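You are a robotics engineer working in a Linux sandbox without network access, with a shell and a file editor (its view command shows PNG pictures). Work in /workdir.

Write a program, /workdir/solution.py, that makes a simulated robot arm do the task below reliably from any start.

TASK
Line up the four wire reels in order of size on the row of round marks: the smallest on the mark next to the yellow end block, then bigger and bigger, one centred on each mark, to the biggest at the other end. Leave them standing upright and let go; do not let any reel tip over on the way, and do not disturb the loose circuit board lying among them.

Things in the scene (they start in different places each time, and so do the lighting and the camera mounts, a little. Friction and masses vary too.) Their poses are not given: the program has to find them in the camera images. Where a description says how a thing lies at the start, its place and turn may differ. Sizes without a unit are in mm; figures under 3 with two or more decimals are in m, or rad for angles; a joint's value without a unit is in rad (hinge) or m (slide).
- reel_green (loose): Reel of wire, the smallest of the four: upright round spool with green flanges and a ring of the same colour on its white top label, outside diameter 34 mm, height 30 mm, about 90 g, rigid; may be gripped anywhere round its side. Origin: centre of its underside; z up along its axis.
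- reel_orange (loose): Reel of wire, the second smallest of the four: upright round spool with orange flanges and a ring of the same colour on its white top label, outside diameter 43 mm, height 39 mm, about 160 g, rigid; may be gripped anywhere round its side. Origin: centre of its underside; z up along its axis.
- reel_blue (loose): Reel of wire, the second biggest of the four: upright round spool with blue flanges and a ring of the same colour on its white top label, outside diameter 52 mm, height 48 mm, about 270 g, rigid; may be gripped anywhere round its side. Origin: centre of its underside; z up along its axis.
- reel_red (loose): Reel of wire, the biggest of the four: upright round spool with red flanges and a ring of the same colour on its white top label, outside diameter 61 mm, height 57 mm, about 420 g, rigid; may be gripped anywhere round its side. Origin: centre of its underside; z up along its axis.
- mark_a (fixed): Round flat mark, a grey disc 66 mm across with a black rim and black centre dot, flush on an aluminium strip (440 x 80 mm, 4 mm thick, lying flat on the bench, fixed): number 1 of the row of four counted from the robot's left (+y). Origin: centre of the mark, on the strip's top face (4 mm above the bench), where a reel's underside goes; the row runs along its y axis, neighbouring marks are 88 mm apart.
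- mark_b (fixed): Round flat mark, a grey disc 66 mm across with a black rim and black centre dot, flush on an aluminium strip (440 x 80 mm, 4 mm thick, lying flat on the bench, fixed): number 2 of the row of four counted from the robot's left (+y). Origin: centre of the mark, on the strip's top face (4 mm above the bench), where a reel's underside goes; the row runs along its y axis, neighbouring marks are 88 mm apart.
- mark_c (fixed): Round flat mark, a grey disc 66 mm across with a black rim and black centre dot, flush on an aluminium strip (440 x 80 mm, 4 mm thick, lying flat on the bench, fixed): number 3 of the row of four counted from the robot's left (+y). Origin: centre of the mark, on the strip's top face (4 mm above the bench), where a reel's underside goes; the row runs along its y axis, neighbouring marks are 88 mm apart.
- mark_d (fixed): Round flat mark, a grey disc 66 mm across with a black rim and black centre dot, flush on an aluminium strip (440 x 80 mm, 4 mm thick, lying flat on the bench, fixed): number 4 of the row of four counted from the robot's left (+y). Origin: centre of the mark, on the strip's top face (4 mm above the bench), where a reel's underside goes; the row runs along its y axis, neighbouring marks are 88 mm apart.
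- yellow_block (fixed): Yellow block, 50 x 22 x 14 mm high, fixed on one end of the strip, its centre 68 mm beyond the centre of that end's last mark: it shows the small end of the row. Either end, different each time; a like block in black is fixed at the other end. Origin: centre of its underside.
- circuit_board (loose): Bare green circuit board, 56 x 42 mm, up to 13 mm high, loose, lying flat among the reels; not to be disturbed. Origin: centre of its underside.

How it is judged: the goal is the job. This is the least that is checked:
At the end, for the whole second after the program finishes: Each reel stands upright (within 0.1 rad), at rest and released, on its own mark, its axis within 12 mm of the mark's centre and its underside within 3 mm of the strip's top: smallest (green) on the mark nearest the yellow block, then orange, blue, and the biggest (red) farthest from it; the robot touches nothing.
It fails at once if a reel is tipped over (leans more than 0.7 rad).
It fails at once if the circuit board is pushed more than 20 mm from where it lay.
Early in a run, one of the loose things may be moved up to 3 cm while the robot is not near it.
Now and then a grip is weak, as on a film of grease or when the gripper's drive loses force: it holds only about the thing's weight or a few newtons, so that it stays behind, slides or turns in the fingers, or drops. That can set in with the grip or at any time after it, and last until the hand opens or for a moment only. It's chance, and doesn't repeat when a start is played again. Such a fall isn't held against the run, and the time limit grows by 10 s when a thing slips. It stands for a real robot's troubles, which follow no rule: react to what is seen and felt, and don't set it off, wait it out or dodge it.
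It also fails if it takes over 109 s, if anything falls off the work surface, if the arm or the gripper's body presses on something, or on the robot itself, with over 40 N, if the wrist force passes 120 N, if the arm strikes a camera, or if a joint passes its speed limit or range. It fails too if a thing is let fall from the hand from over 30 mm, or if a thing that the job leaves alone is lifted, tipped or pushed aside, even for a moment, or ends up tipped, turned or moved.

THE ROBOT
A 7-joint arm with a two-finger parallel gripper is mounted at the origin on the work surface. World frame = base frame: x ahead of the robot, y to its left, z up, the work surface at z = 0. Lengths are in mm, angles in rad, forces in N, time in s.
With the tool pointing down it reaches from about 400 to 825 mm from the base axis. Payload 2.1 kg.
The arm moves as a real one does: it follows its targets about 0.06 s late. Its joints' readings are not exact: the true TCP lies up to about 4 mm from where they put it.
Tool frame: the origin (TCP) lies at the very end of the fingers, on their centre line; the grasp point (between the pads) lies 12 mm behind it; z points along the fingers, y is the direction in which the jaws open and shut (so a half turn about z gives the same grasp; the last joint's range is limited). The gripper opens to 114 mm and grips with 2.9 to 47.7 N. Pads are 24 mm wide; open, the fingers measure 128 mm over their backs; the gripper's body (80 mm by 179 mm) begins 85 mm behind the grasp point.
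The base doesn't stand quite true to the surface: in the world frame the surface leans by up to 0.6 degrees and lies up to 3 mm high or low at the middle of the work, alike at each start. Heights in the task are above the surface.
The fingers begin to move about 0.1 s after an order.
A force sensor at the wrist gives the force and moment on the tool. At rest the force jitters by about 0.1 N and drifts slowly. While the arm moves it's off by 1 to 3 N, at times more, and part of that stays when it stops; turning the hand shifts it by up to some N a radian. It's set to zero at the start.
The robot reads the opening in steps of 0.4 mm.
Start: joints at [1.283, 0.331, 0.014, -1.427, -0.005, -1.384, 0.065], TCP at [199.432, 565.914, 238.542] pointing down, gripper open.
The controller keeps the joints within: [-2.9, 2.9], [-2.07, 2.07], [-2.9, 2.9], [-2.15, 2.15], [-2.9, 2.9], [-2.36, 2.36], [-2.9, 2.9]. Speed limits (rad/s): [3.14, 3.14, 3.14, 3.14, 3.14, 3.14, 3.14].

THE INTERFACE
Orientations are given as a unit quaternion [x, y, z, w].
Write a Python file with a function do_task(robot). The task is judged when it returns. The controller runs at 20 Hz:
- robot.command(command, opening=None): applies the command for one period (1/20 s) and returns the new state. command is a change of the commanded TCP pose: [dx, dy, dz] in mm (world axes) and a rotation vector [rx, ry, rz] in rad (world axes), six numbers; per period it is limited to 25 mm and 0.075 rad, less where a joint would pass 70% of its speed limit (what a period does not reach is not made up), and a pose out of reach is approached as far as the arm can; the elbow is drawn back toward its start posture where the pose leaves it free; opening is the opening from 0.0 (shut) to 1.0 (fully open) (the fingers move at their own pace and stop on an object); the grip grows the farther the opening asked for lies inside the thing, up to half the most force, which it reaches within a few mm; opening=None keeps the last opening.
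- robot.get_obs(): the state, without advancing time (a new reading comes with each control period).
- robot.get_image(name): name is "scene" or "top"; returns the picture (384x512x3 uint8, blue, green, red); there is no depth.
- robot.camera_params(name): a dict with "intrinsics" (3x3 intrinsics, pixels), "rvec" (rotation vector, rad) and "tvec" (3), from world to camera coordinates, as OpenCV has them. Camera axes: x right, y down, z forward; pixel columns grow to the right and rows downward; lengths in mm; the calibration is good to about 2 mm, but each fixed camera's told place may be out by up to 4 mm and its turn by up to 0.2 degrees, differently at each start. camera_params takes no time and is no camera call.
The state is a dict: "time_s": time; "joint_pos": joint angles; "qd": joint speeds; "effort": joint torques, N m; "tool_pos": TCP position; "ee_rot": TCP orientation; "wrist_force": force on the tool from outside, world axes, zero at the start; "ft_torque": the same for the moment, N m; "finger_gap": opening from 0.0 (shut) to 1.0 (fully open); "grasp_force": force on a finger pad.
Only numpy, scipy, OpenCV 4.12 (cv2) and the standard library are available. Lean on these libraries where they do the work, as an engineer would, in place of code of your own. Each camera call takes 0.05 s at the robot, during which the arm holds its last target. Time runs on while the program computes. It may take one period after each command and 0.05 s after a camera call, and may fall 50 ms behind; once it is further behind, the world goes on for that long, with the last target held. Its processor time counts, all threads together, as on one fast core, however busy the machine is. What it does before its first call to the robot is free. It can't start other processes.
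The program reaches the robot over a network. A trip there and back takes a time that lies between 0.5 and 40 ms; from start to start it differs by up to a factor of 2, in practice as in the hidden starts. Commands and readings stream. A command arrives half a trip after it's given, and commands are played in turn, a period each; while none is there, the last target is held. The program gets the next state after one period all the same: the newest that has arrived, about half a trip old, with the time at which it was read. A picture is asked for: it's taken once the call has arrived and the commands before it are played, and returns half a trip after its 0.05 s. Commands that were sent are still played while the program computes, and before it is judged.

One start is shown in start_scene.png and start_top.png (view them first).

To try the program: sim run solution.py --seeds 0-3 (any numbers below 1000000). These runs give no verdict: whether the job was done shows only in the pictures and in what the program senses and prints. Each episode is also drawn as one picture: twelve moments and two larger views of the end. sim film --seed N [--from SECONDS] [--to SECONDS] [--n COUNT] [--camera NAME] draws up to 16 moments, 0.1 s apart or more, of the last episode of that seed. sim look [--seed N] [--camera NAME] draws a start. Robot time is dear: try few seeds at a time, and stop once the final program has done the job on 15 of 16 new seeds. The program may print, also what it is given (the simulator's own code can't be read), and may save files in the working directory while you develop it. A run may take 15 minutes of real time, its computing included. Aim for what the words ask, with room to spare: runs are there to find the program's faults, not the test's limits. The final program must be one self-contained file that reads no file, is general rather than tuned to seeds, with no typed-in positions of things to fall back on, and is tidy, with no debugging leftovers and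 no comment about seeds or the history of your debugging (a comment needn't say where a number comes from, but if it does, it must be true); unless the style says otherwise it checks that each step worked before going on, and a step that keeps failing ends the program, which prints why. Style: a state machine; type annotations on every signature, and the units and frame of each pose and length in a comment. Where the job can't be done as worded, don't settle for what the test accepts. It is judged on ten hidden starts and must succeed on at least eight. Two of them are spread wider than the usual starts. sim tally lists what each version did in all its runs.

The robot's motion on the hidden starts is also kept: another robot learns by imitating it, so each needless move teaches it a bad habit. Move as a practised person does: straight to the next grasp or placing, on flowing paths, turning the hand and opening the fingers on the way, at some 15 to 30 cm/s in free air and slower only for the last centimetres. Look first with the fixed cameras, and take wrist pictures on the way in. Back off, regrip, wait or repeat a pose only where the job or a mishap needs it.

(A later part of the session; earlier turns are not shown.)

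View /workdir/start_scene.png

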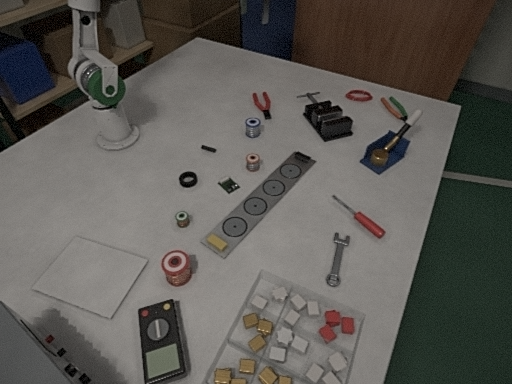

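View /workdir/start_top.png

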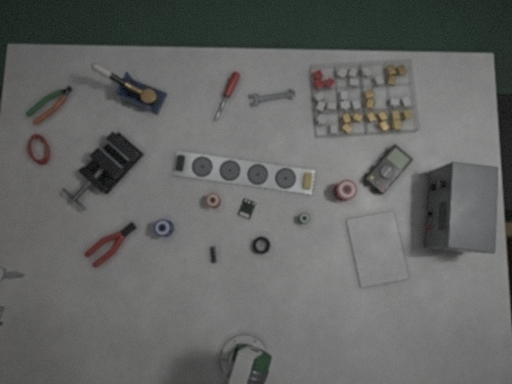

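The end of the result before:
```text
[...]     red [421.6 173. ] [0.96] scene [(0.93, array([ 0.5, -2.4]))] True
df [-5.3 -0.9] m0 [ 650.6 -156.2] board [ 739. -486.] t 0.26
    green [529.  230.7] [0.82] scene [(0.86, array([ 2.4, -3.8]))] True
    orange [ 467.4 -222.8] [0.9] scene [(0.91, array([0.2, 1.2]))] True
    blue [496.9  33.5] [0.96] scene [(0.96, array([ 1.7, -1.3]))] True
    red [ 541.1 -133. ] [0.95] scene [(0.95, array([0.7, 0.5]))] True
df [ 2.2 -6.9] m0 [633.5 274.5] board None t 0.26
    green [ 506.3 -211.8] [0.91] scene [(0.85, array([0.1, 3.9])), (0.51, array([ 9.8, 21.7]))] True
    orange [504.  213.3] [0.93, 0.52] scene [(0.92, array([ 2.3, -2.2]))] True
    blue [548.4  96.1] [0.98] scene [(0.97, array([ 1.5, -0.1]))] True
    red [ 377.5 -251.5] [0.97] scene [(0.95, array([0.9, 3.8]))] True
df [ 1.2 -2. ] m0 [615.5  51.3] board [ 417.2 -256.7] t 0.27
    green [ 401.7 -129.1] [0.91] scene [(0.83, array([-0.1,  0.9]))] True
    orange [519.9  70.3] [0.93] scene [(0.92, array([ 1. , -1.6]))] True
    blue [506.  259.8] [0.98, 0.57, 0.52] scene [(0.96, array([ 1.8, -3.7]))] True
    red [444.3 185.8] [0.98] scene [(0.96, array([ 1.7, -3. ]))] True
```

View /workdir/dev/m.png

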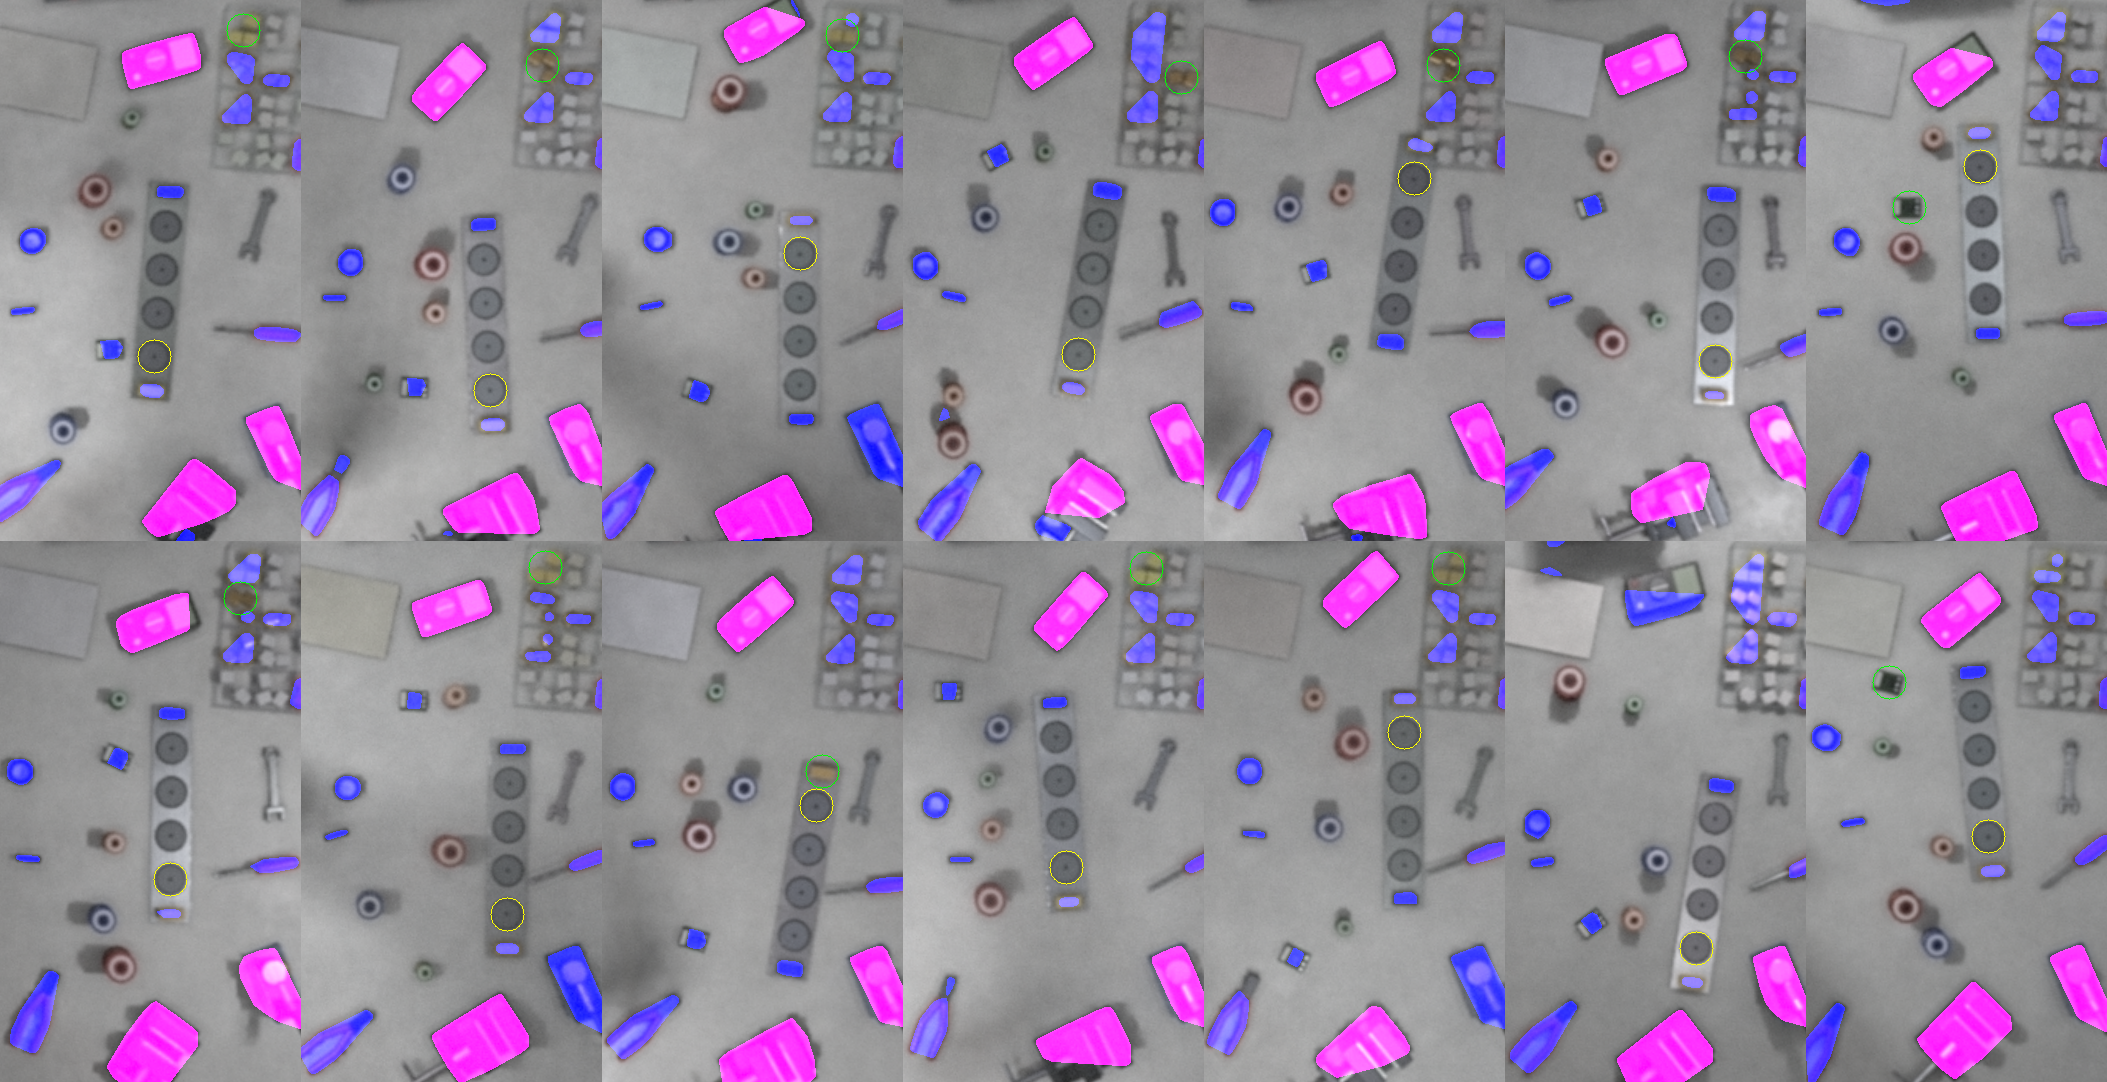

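```bash
cd /workdir; python3 - <<'E'
s=open('dev/p1.py').read()
s=s.replace('''        if np.abs(PIXEL * np.sort(size) - BOARD_SIZE).max() > 16.0:
            return 0.0''','''        if PIXEL * min(size) < 0.4 * BOARD_RADIUS * 2 or PIXEL * max(size) > BOARD_RADIUS * 2:
            return 0.0''').replace('0.4 * BOARD_RADIUS * 2','0.7 * BOARD_RADIUS').replace('BOARD_RADIUS * 2','2 * BOARD_RADIUS')
s=s.replace("1 - (red + blue) / (2 * green)","1 - max(red, blue) / green")
s=s.replace("BOARD_SIZE = (42.0, 56.0)","BOARD_RADIUS = 38.0  # of a circle that holds the board")
s=s.replace('''float(np.hypot(*BOARD_SIZE)) / 2, BOARD_HEIGHT,
                               plan''','BOARD_RADIUS, BOARD_HEIGHT, plan')
s=s.replace('''TRACK_RANGE = 40.0  # mm: how far from its last place a thing is followed
''','''TRACK_RANGE = 40.0  # mm: how far from its last place a thing is followed
STALE = 2.2  # s: a reel is looked at on the way in if its sighting would be older than this

# The hand (mm).
FULL_OPENING = 114.0
FINGER_THICKNESS = 10.0
PAD_WIDTH = 24.0
BODY_HALF_LENGTH = 90.0
GRASP_PLAY = 15.0  # between each pad and the reel on the way down
RELEASE_PLAY = 9.0  # the same on letting go
SQUEEZE = 12.0  # how far inside the reel the jaws are told to go

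# Motion.
PERIOD = 0.05  # s
CRUISE = 270.0  # mm/s
GENTLE = 80.0  # mm/s, round a reel
TOUCH = 18.0  # mm/s, feeling for the strip
ACCELERATION = 750.0  # mm/s^2
TURN_RATE = 1.0  # rad/s
MIN_REACH = 405.0  # mm from the base axis
WRIST_RANGE = 2.5  # rad: the last joint is kept within this
CARRY_HEIGHT = 36.0  # mm: least height of a carried reel's underside
HEADROOM = 16.0  # mm over whatever is passed
HOVER = 32.0  # mm: fingertips over a reel's top on coming and going
SIDE_ROOM = 14.0  # mm beside whatever is passed

# Checks.
BUMP_FORCE = 8.0  # N: something is in the way
TOUCH_FORCE = 2.5  # N: the reel has met the strip
GAP_TOLERANCE = 3.0  # mm between the jaws' gap and the reel's diameter
PLACE_TOLERANCE = 8.0  # mm between a placed reel and its mark's centre
MAX_TRIES = 4
TIME_LIMIT = 100.0  # s
''')
open('dev/p1.py','w').write(s)
E
cat > dev/p2.py <<'E'


# ---------------------------------------------------------------------------------------------
# Planning
# ---------------------------------------------------------------------------------------------

@dataclass
class Route:
    """A way across the bench."""

    xy: Array  # mm, world: points along it
    z: float  # mm: height at which the lowest point of the hand or its load crosses
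    cost: float  # mm: its length, with a surcharge for height


@dataclass
class Path:
    """Hand poses one control period apart."""

    poses: Array  # rows of TCP x, y, z (mm, world) and yaw (rad)
    speeds: Array  # mm/s


def choose_route(start: Array, goal: Array, half_width: float, least_z: float,
                 things: Sequence[Thing], clutter: Clutter) -> Route:
    """The cheapest straight or bowed route between two world points (mm) past the things."""
    bows = np.array([0.0, 20.0, -20.0, 40.0, -40.0, 65.0, -65.0, 90.0, -90.0])
    bows = bows[np.abs(bows) <= 0.3 * length(goal - start)]
    share = np.linspace(0.0, 1.0, 41)[:, None]
    sideways = unit(heading(goal - start) + np.pi / 2)
    xy = start + share * (goal - start) + bows[:, None, None] * 4 * share * (1 - share) * sideways

    def in_the_way(distance: Array) -> Array:
        """Which routes come too near, and nearer than their own ends must."""
        limit = min(half_width + SIDE_ROOM, distance[0, 0] - 1.0, distance[0, -1] - 1.0)
        return distance.min(axis=1) < limit

    z = np.where(in_the_way(clutter.tall.at(xy)), max(least_z, TALL_CLUTTER + HEADROOM), least_z)
    for thing in things:
        z = np.maximum(z, in_the_way(length(xy - thing.xy) - thing.radius) * (thing.height + HEADROOM))
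    too_close = min(MIN_REACH, length(start), length(goal)) - length(xy).min(axis=1)
    cost = (length(np.diff(xy, axis=1)).sum(axis=1) + 4.0 * (z - least_z)
            + 20.0 * np.maximum(too_close, 0.0))
    best = int(cost.argmin())
    return Route(xy[best], float(z[best]), float(cost[best]))


def crowding(xy: Array, opening: float, yaws: Array, things: Sequence[Thing],
             clutter: Clutter) -> Array:
    """Cost of each yaw for lowering the jaws at xy (mm, world); zero where there is ample room."""
    along, across = unit(yaws)[:, None], unit(yaws + np.pi / 2)[:, None]
    outline = np.array([(side * (opening / 2 + out), edge * PAD_WIDTH / 2) for side in (-1, 1)
                        for out in (0.0, FINGER_THICKNESS) for edge in (-1, 0, 1)])  # mm, tool
    fingers = xy + outline[:, :1] * along + outline[:, 1:] * across
    room = clutter.any.at(fingers)
    for thing in things:
        room = np.minimum(room, length(fingers - thing.xy) - thing.radius)
    body_room = clutter.tall.at(xy + BODY_HALF_LENGTH * np.array([[-1.0], [1.0]]) * along)
    return (np.maximum(22.0 - room.min(axis=1), 0.0) ** 2
            + np.maximum(40.0 - body_room.min(axis=1), 0.0))


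def rounded_corner(a: Array, corner: Array, b: Array) -> Array:
    """Points of the quadratic Bezier curve from a to b."""
    t = np.linspace(0.0, 1.0, 25)[:, None]
    return (1 - t) ** 2 * a + 2 * t * (1 - t) * corner + t ** 2 * b


def arch(start: Array, route: Route, z: float, goal: Array) -> Array:
    """Poses from `start` up to TCP height z, along the route and down to `goal`, corners rounded.

    Poses are TCP x, y, z (mm, world) and yaw (rad). A start above z sinks gradually on the way.
    """
    run = np.r_[0.0, np.cumsum(length(np.diff(route.xy, axis=0)))] + np.arange(len(route.xy)) * 1e-6
    span, z = run[-1], max(z, goal[2])
    bend = min(55.0, span / 2)
    rise, fall = np.clip(z - start[2], 0.0, 24.0), min(z - goal[2], 24.0)
    high = max(z, start[2])
    sink = min((high - z) * 0.3, 25.0)
    profile = np.vstack([  # distance along the route, height
        [0.0, start[2]],
        rounded_corner(np.array([0.0, high - rise]), np.array([0.0, high]), np.array([bend, high])),
        rounded_corner(np.array([span - bend, z + sink]), np.array([span, z]),
                       np.array([span, z - fall])),
        [span, goal[2]]])
    if sink > 0.0:
        profile = np.delete(profile, np.s_[1:26], axis=0)
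    xyz = resample(profile)
    share = np.clip(xyz[:, 0] / (0.97 * span), 0.0, 1.0)
    yaw = start[3] + (goal[3] - start[3]) * share ** 2 * (3 - 2 * share)
    return np.c_[np.interp(xyz[:, 0], run, route.xy[:, 0]), np.interp(xyz[:, 0], run, route.xy[:, 1]),
                 xyz[:, 1], yaw]


def resample(points: Array) -> Array:
    """The polyline with its points evenly spaced, about 1 mm apart."""
    run = np.r_[0.0, np.cumsum(length(np.diff(points, axis=0)))]
    even = np.linspace(0.0, run[-1], int(run[-1]) + 5)
    return np.column_stack([np.interp(even, run, column) for column in points.T])


def timed(poses: Array, speed_limit: Callable[[Array], Any]) -> Array:
    """Poses one period apart along the given ones, from rest to rest, within all the limits.

    Poses are TCP x, y, z (mm, world) and yaw (rad); `speed_limit` gives mm/s for each of them.
    """
    per_rad = CRUISE / TURN_RATE / 2  # mm of path that a radian of yaw counts for
    scale = np.array([1.0, 1.0, 1.0, per_rad])
    points = resample(poses * scale)
    step = max(length(np.diff(points, axis=0)).mean(), 1e-6)
    tangent = np.gradient(points, step, axis=0)
    curvature = ndimage.uniform_filter1d(length(np.gradient(tangent, step, axis=0)), 7)
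    poses = points / scale
    speed = np.minimum(np.sqrt(1.4 * ACCELERATION / np.maximum(curvature, 1e-6)),
                       TURN_RATE * per_rad / np.maximum(np.abs(tangent[:, 3]), 1e-6))
    squared = np.minimum(speed, speed_limit(poses)) ** 2
    squared[[0, -1]] = 0.0
    ramp = 2 * ACCELERATION * step * np.arange(len(poses))
    squared = np.minimum(np.minimum.accumulate(squared - ramp) + ramp,
                         np.minimum.accumulate((squared + ramp)[::-1])[::-1] - ramp)
    speed = np.sqrt(np.maximum(squared, 0.0))
    when = np.r_[0.0, np.cumsum(2 * step / (speed[1:] + speed[:-1]))]
    ticks = np.arange(-PERIOD, when[-1] + 2 * PERIOD, PERIOD)
    progress = np.interp(ticks, when, np.arange(len(poses)))
    progress = ndimage.convolve1d(progress, [0.25, 0.5, 0.25], mode="nearest")[1:]
    return np.column_stack([np.interp(progress, np.arange(len(poses)), c) for c in poses.T])


# ---------------------------------------------------------------------------------------------
# The arm
# ---------------------------------------------------------------------------------------------

class Arm:
    """The robot, driven by poses: TCP x, y, z (mm, world) and yaw (rad)."""

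    def __init__(self, robot: Any) -> None:
        self.robot = robot
        self.state = robot.get_obs()
        jaw_axis = Rotation.from_quat(self.state["ee_rot"]).apply([0.0, 1.0, 0.0])
        self.pose = np.r_[self.position, heading(jaw_axis)]  # the pose last commanded
        self.opening = self.gap  # mm, last commanded
        # The yaw, less the hand's bearing from the base, that puts the last joint at mid-range.
        self.neutral_yaw = self.pose[3] - heading(self.pose)
        self.pushes: deque[float] = deque([self.push], maxlen=6)  # N, the latest readings

    @property
    def position(self) -> Array:
        """Measured TCP position (mm, world)."""
        return np.asarray(self.state["tool_pos"], float)

    @property
    def gap(self) -> float:
        """Measured distance between the pads (mm)."""
        return FULL_OPENING * float(self.state["finger_gap"])

    @property
    def push(self) -> float:
        """Upward force on the hand (N)."""
        return float(self.state["wrist_force"][2])

    @property
    def push_rise(self) -> float:
        """How much the upward force has grown over the last few periods (N)."""
        return self.push - float(np.median(list(self.pushes)[:3]))

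    @property
    def time(self) -> float:
        """Time of the latest reading (s)."""
        return float(self.state["time_s"])

    def step(self, pose: Array) -> None:
        """Command the pose and the current opening for one period."""
        change = pose - self.pose
        self.state = self.robot.command([*change[:3], 0.0, 0.0, change[3]],
                                        opening=float(np.clip(self.opening / FULL_OPENING, 0, 1)))
        self.pose = np.array(pose)
        self.pushes.append(self.push)

    def follow(self, poses: Array) -> Iterator[Array]:
        """Step through the poses, handing control back after each; stop iterating to halt."""
        for pose in poses:
            self.step(pose)
            yield pose

    def move(self, poses: Array) -> None:
        """Step through all the poses."""
        for pose in poses:
            self.step(pose)

    def line_to_height(self, z: float, speed: float) -> Array:
        """Timed poses straight up or down to TCP height z (mm) at `speed` (mm/s)."""
        return timed(np.array([self.pose, [*self.pose[:2], z, self.pose[3]]]), lambda _: speed)

    def wait_until(self, done: Callable[[], bool], timeout: float) -> bool:
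        """Hold still until `done`, for at most `timeout` s; says whether it came about."""
        for _ in range(round(timeout / PERIOD)):
            self.step(self.pose)
            if done():
                return True
        return False


# ---------------------------------------------------------------------------------------------
# The job
# ---------------------------------------------------------------------------------------------

class State(Enum):
    """The steps of the job."""

    SURVEY = auto()  # find the marks, the reels and the clutter
    CHOOSE = auto()  # pick the next reel
    APPROACH = auto()  # bring the open jaws round it
    GRASP = auto()
    CARRY = auto()  # lift it and set it down on its mark
    RELEASE = auto()
    RECOVER = auto()  # after a miss or a slip: open, rise and find the reel again
    INSPECT = auto()  # withdraw and check the row
    DONE = auto()


class Job:
    """The state machine; each state's method does one step, checks it and names the next state."""

    def __init__(self, robot: Any) -> None:
        self.robot = robot
        self.arm = Arm(robot)
        self.reels = [Reel(name, radius, height, tint=np.array(tint))
                      for name, radius, height, tint in REEL_TYPES]
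        self.reel = self.reels[0]  # the one in work
        self.clutter: Clutter
        self.shifts = {camera: np.zeros(2) for camera in CAMERAS}  # mm, world xy
        self.place_yaw = 0.0  # rad
        self.exit_z = 0.0  # mm: TCP height at which the fingers are well clear of the last reel
        self.grip_force = 0.0  # N, as measured on gripping
        self.failures: Counter[str] = Counter()

    def run(self) -> None:
        """Run the states until the job is done."""
        handlers: dict[State, Callable[[], State]] = {
            State.SURVEY: self.survey, State.CHOOSE: self.choose, State.APPROACH: self.approach,
            State.GRASP: self.grasp, State.CARRY: self.carry, State.RELEASE: self.release,
            State.RECOVER: self.recover, State.INSPECT: self.inspect}
        state = State.SURVEY
        while state is not State.DONE:
            if state is State.APPROACH and self.arm.time > TIME_LIMIT:
                raise StepFailed("out of time")
            state = handlers[state]()

    def retry(self, subject: str, problem: str, state: State) -> State:
        """Report a failed step and go to `state`, unless the subject has failed too often."""
        self.failures[subject] += 1
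        if self.failures[subject] >= MAX_TRIES:
            raise StepFailed(f"{subject}: {problem}, after {MAX_TRIES} tries")
        print(f"{self.arm.time:.1f} s, {subject}: {problem}; trying again")
        return state

    # Looking ---------------------------------------------------------------------------------

    def look(self, camera: str) -> View:
        """Take a picture."""
        return View(camera, self.robot.get_image(camera), self.robot.camera_params(camera),
                    self.shifts[camera])

    def others(self) -> list[Thing]:
        """The loose things besides the reel in work."""
        things = [*self.reels, self.clutter.board]
        return [thing for thing in things if thing is not None and thing is not self.reel]

    def track(self, view: View) -> None:
        """Follow the things not yet handled, and check the reels already placed."""
        for thing in [self.reel, *self.others()]:
            xy = follow_look(view, thing)
            if xy is not None:
                thing.seen_at = self.arm.time
                if length(xy - thing.xy) > 2.5:
                    thing.xy = xy
        for reel in self.reels:
            if reel.placed and not reel.checked and self.sight(view, reel, TRACK_RANGE):
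                self.judge(reel)

    def sight(self, view: View, reel: Reel, half: float) -> bool:
        """Search within `half` (mm) of the reel's last place and update it; True if seen."""
        for value, xy in reel_candidates(view, reel, reel.xy, half):
            if value >= SURE_MATCH and all(length(xy - other.xy) > other.radius
                                           for other in self.reels if other is not reel):
                reel.xy, reel.seen_at = xy, self.arm.time
                return True
        return False

    def judge(self, reel: Reel) -> None:
        """Accept a reel just seen if it stands on its mark; otherwise it is to be moved again."""
        error = length(reel.xy - reel.mark)
        reel.placed = reel.checked = bool(error <= PLACE_TOLERANCE)
        if not reel.placed:
            self.retry(reel.name, f"stands {error:.0f} mm off its mark", State.CHOOSE)

    def step_aside(self, xy: Array) -> None:
        """Swing the arm out of the top camera's view of the world point xy (mm)."""
        arm = self.arm
        swing = -np.sign(heading(xy) - heading(arm.pose) or heading(xy) or 1.0) * 0.5
        bearing = heading(xy) + swing
        goal = np.r_[np.clip(length(arm.pose[:2]), 450.0, 600.0) * unit(bearing),
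                     TALL_CLUTTER + 40.0, arm.pose[3] + bearing - heading(arm.pose)]
        route = choose_route(arm.pose[:2], goal[:2], 0.0, goal[2], [], self.clutter)
        arm.move(timed(arch(arm.pose, route, route.z, goal), lambda _: CRUISE))

    # Deciding --------------------------------------------------------------------------------

    def best_order(self, waiting: Sequence[Reel]) -> tuple[Reel, ...]:
        """The order of work with the shortest, lowest routes and the most room for the fingers."""
        yaws = np.linspace(0.0, np.pi, 12, endpoint=False)
        costs: dict[tuple[Reel, frozenset[Reel]], float] = {}

        def move_cost(reel: Reel, moved: frozenset[Reel]) -> float:
            """Cost of taking the reel to its mark once those in `moved` are on theirs."""
            if (reel, moved) not in costs:
                things = [Thing(r.name, r.radius, r.height, r.mark if r in moved else r.xy)
                          for r in self.reels if r is not reel]
                blocked = any(length(reel.mark - t.xy) < reel.radius + t.radius + 6 for t in things)
                costs[reel, moved] = (
                    choose_route(reel.xy, reel.mark, reel.radius + FINGER_THICKNESS, CARRY_HEIGHT,
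                                 things, self.clutter).cost + 1e4 * blocked
                    + crowding(reel.xy, 2 * (reel.radius + GRASP_PLAY), yaws, things,
                               self.clutter).min())
            return costs[reel, moved]

        def order_cost(order: tuple[Reel, ...]) -> float:
            """Cost of all the moves, and of the empty runs between them."""
            leaving = [self.arm.pose[:2], *(reel.mark for reel in order)]
            return sum(length(reel.xy - leaving[i]) + move_cost(reel, frozenset(order[:i]))
                       for i, reel in enumerate(order))

        return min(itertools.permutations(waiting), key=order_cost)

    def choose_yaws(self) -> tuple[float, float]:
        """Yaws (rad) for picking and for placing: room for the fingers, with little turning."""
        arm, reel = self.arm, self.reel
        yaws = arm.pose[3] + np.radians(np.arange(-180.0, 180.1, 5.0))
        pick, place = (
            crowding(xy, 2 * (reel.radius + play), yaws, self.others(), self.clutter)
            + 1e6 * (np.abs(yaws - heading(xy) - arm.neutral_yaw) > WRIST_RANGE)
            for xy, play in ((reel.xy, GRASP_PLAY), (reel.mark, RELEASE_PLAY)))
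        cost = ((pick + 20.0 * np.abs(yaws - arm.pose[3]))[:, None] + place
                + 30.0 * np.abs(yaws[:, None] - yaws))
        i, j = np.unravel_index(cost.argmin(), cost.shape)
        return float(yaws[i]), float(yaws[j])

    def holding(self) -> bool:
        """Whether the reel is between the pads."""
        return abs(self.arm.gap - 2 * self.reel.radius) < GAP_TOLERANCE

    # States ----------------------------------------------------------------------------------

    def survey(self) -> State:
        """Find everything with the fixed cameras and bring the two into agreement."""
        top, scene = views = [self.look(camera) for camera in CAMERAS]
        marks, scene_marks = find_marks(top), find_marks(scene)
        if marks is None:
            return self.retry("survey", "the row of marks was not found", State.SURVEY)
        disagreement = np.zeros(2) if scene_marks is None else (scene_marks - marks).mean(axis=0)
        if length(disagreement) > 20.0:
            disagreement = np.zeros(2)
        top.shift, scene.shift = SCENE_WEIGHT * disagreement, (SCENE_WEIGHT - 1) * disagreement
        marks = order_from_yellow(views, marks + top.shift)
        if marks is None:
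            return self.retry("survey", "the yellow block was not found", State.SURVEY)
        places = find_reels(top, self.reels)
        if places is None:
            return self.retry("survey", "not all the reels were found", State.SURVEY)
        for reel, xy, mark in zip(self.reels, places, marks):
            reel.xy, reel.mark = xy, mark
        self.clutter = Clutter(top, self.reels)
        for view in views:
            self.shifts[view.camera] = view.shift
            for thing in [self.reel, *self.others()]:
                remember_look(view, thing)
        return State.CHOOSE

    def choose(self) -> State:
        """Take up the next reel, if any is left."""
        waiting = [reel for reel in self.reels if not reel.placed]
        if not waiting:
            return State.INSPECT
        self.reel = self.best_order(waiting)[0]
        return State.APPROACH

    def approach(self) -> State:
        """Go to the reel and down round it, turning the hand and setting the jaws on the way."""
        arm, reel = self.arm, self.reel
        pick_yaw, self.place_yaw = self.choose_yaws()
        goal = np.r_[reel.xy, reel.grip_z, pick_yaw]
        opening = 2 * (reel.radius + GRASP_PLAY)
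        route = choose_route(arm.pose[:2], reel.xy, opening / 2 + FINGER_THICKNESS,
                             max(reel.height + HOVER, self.exit_z), self.others(), self.clutter)

        def speed_limit(poses: Array) -> Array:
            """Slow where the fingertips pass the reel's top."""
            arriving = (length(poses[:, :2] - goal[:2]) < 5.0) & (poses[:, 2] < reel.height + 6.0)
            return np.where(arriving, GENTLE, CRUISE)

        poses = timed(arch(arm.pose, route, route.z, goal), speed_limit)
        look_due = arm.time + PERIOD * len(poses) - reel.seen_at > STALE + 1.0
        for pose in arm.follow(poses):
            if pose[2] > self.exit_z - HOVER + 8.0:
                arm.opening = opening
            if look_due and length(pose[:2] - goal[:2]) < 20.0:
                look_due = False
                self.track(self.look("scene"))
                if length(reel.xy - goal[:2]) > 4.0:
                    self.exit_z = 0.0
                    return State.APPROACH
            if arm.push_rise > BUMP_FORCE:
                return self.retry(reel.name, "the fingers met something", State.RECOVER)
        return State.GRASP

    def grasp(self) -> State:
        """Close the jaws and check that they hold a thing of the reel's diameter."""
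        arm, reel = self.arm, self.reel
        arm.opening = 2 * reel.radius - SQUEEZE
        self.exit_z = reel.height + HOVER
        gripped = arm.wait_until(lambda: self.holding() and arm.state["grasp_force"] > 12.0, 1.5)
        reel.looks.clear()
        if not gripped:
            return self.retry(reel.name, "no firm grip", State.RECOVER)
        return State.CARRY

    def carry(self) -> State:
        """Take the reel to its mark and lower it until the strip is felt."""
        arm, reel = self.arm, self.reel
        route = choose_route(arm.pose[:2], reel.mark, reel.radius + FINGER_THICKNESS, CARRY_HEIGHT,
                             self.others(), self.clutter)
        rest_z = STRIP_TOP + reel.grip_z
        goal = np.r_[reel.mark, rest_z - 10.0, self.place_yaw]

        def speed_limit(poses: Array) -> Array:
            """Creep over the last millimetres."""
            arriving = length(poses[:, :2] - goal[:2]) < 5.0
            return np.where(arriving, np.interp(poses[:, 2] - rest_z, [5.0, 25.0], [TOUCH, 150.0]),
                            CRUISE)

        for pose in arm.follow(timed(arch(arm.pose, route, route.z + reel.grip_z, goal), speed_limit)):
            if not self.holding():
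                return self.retry(reel.name, "slipped from the fingers", State.RECOVER)
            reel.xy = arm.position[:2]
            landing = length(pose[:2] - goal[:2]) < 1.0
            if landing and arm.push_rise > (TOUCH_FORCE if pose[2] < rest_z + 7.0 else BUMP_FORCE):
                arm.step(np.r_[pose[:2], arm.position[2], pose[3]])
                return State.RELEASE
        return self.retry(reel.name, "the strip was not felt", State.RECOVER)

    def release(self) -> State:
        """Open the jaws, and look round while they move."""
        arm, reel = self.arm, self.reel
        arm.opening = 2 * (reel.radius + RELEASE_PLAY)
        arm.step(arm.pose)
        for camera in CAMERAS:
            self.track(self.look(camera))
        if not arm.wait_until(lambda: arm.gap > arm.opening - 5.0, 1.5):
            return self.retry(reel.name, "the jaws did not open", State.RELEASE)
        reel.xy, reel.placed = reel.mark, True
        self.exit_z = arm.pose[2] - reel.grip_z + reel.height + HOVER
        return State.CHOOSE

    def recover(self) -> State:
        """Open the jaws, rise clear of the reel and find it again."""
        arm, reel = self.arm, self.reel
        arm.opening = max(arm.opening, 2 * (reel.radius + GRASP_PLAY))
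        arm.wait_until(lambda: arm.gap > arm.opening - 5.0, 1.0)
        arm.move(arm.line_to_height(max(arm.pose[2], reel.height + HOVER), CRUISE))
        self.exit_z = 0.0
        reel.looks.clear()
        if self.sight(self.look("scene"), reel, 60.0):
            return State.APPROACH
        self.step_aside(reel.xy)
        if any(self.sight(self.look(camera), reel, 250.0) for camera in CAMERAS):
            return State.APPROACH
        return self.retry(reel.name, "not seen standing anywhere", State.RECOVER)

    def inspect(self) -> State:
        """Rise clear of the row and make sure that every reel has been seen on its mark."""
        arm = self.arm
        arm.move(arm.line_to_height(max(arm.pose[2], self.exit_z + 40.0), CRUISE))
        self.track(self.look("scene"))
        for reel in self.reels:
            if reel.placed and not reel.checked:
                self.step_aside(reel.mark)
                self.track(self.look("top"))
            if reel.placed and not reel.checked:
                return self.retry(reel.name, "not seen on its mark", State.INSPECT)
        return State.DONE if all(reel.checked for reel in self.reels) else State.CHOOSE


def do_task(robot: Any) -> None:
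    """Line up the reels, smallest next to the yellow block."""
    try:
        Job(robot).run()
        print("Done: all four reels were seen standing on their marks.")
    except StepFailed as reason:
        print(f"Stopped: {reason}")
E
cat > dev/tail.py <<'E'


# ---- development logging ----
import pickle as _pk, time as _tm
_plain = do_task
class _Spy:
    def __init__(s, r): s.r=r; s.log=[]; s.pics=[]; s.job=None; s.st=''
    def get_obs(s): return s.r.get_obs()
    def camera_params(s,n): return s.r.camera_params(n)
    def get_image(s,n):
        im=s.r.get_image(n); s.pics.append((s.job.arm.time,s.st,n,im,s.r.camera_params(n))); return im
    def command(s,c,opening=None):
        o=s.r.command(c,opening=opening); s.log.append((s.st,s.job.reel.name,s.job.arm.pose+np.array(c)[[0,1,2,5]],opening,o)); return o
def do_task(robot):
    np.set_printoptions(precision=1,suppress=True)
    spy=_Spy(robot); job=Job(spy); spy.job=job
    for n in 'survey choose approach grasp carry release recover inspect'.split():
        def w(f=getattr(job,n),n=n):
            spy.st=n; return f()
        setattr(job,n,w)
    _j=job.judge
    def j(reel): print('  seen',reel.name,spy.pics[-1][2],reel.xy-reel.mark); _j(reel)
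    job.judge=j
    try:
        job.run(); print('DONE',job.arm.time)
        if AUDIT:
            spy.st='audit'
            a=job.arm; g=np.r_[520*unit(0.85 if a.pose[1]>0 else -0.7),260,a.pose[3]]
            g[3]+=heading(g)-heading(a.pose)
            a.move(timed(np.array([a.pose,g]),lambda _:350.))
            v=job.look('top')
            print('  AUDIT',[ (c[0][1]-r.mark if c else None) for r in job.reels for c in [reel_candidates(v,r,r.mark,30)]], 'board', job.clutter.board and follow_look(v,job.clutter.board)-job.clutter.board.xy)
    except StepFailed as e: print('STOPPED',e)
    finally:
        _pk.dump(dict(log=spy.log,pics=spy.pics,shifts=job.shifts,marks=[r.mark for r in job.reels]),open('/workdir/dev/log_%d.pkl'%_tm.time_ns(),'wb'))
AUDIT=True
E
cat > dev/pl.py <<'E'
import pickle,glob,sys,numpy as np
np.set_printoptions(precision=1,suppress=True,linewidth=200)
d=pickle.load(open(sorted(glob.glob('/workdir/dev/log_*'))[int(sys.argv[1])],'rb'))
for st,n,p,op,o in d['log']:
    if float(sys.argv[2])<=o['time_s']<=float(sys.argv[3]):
        print('%.2f'%o['time_s'],st[:4],n[0],p[:3],'%.2f'%p[3],o['tool_pos']-p[:3],'F',o['wrist_force'],'op %.0f gap %.1f gf %.1f'%(op*114,o['finger_gap']*114,o['grasp_force']))
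E
cat dev/p1.py dev/p2.py > solution.py; cat solution.py dev/tail.py > dev/run.py; (cd dev; python3 t.py | grep board); sim run dev/run.py --seeds 0; python3 dev/pl.py -1 0 11
```

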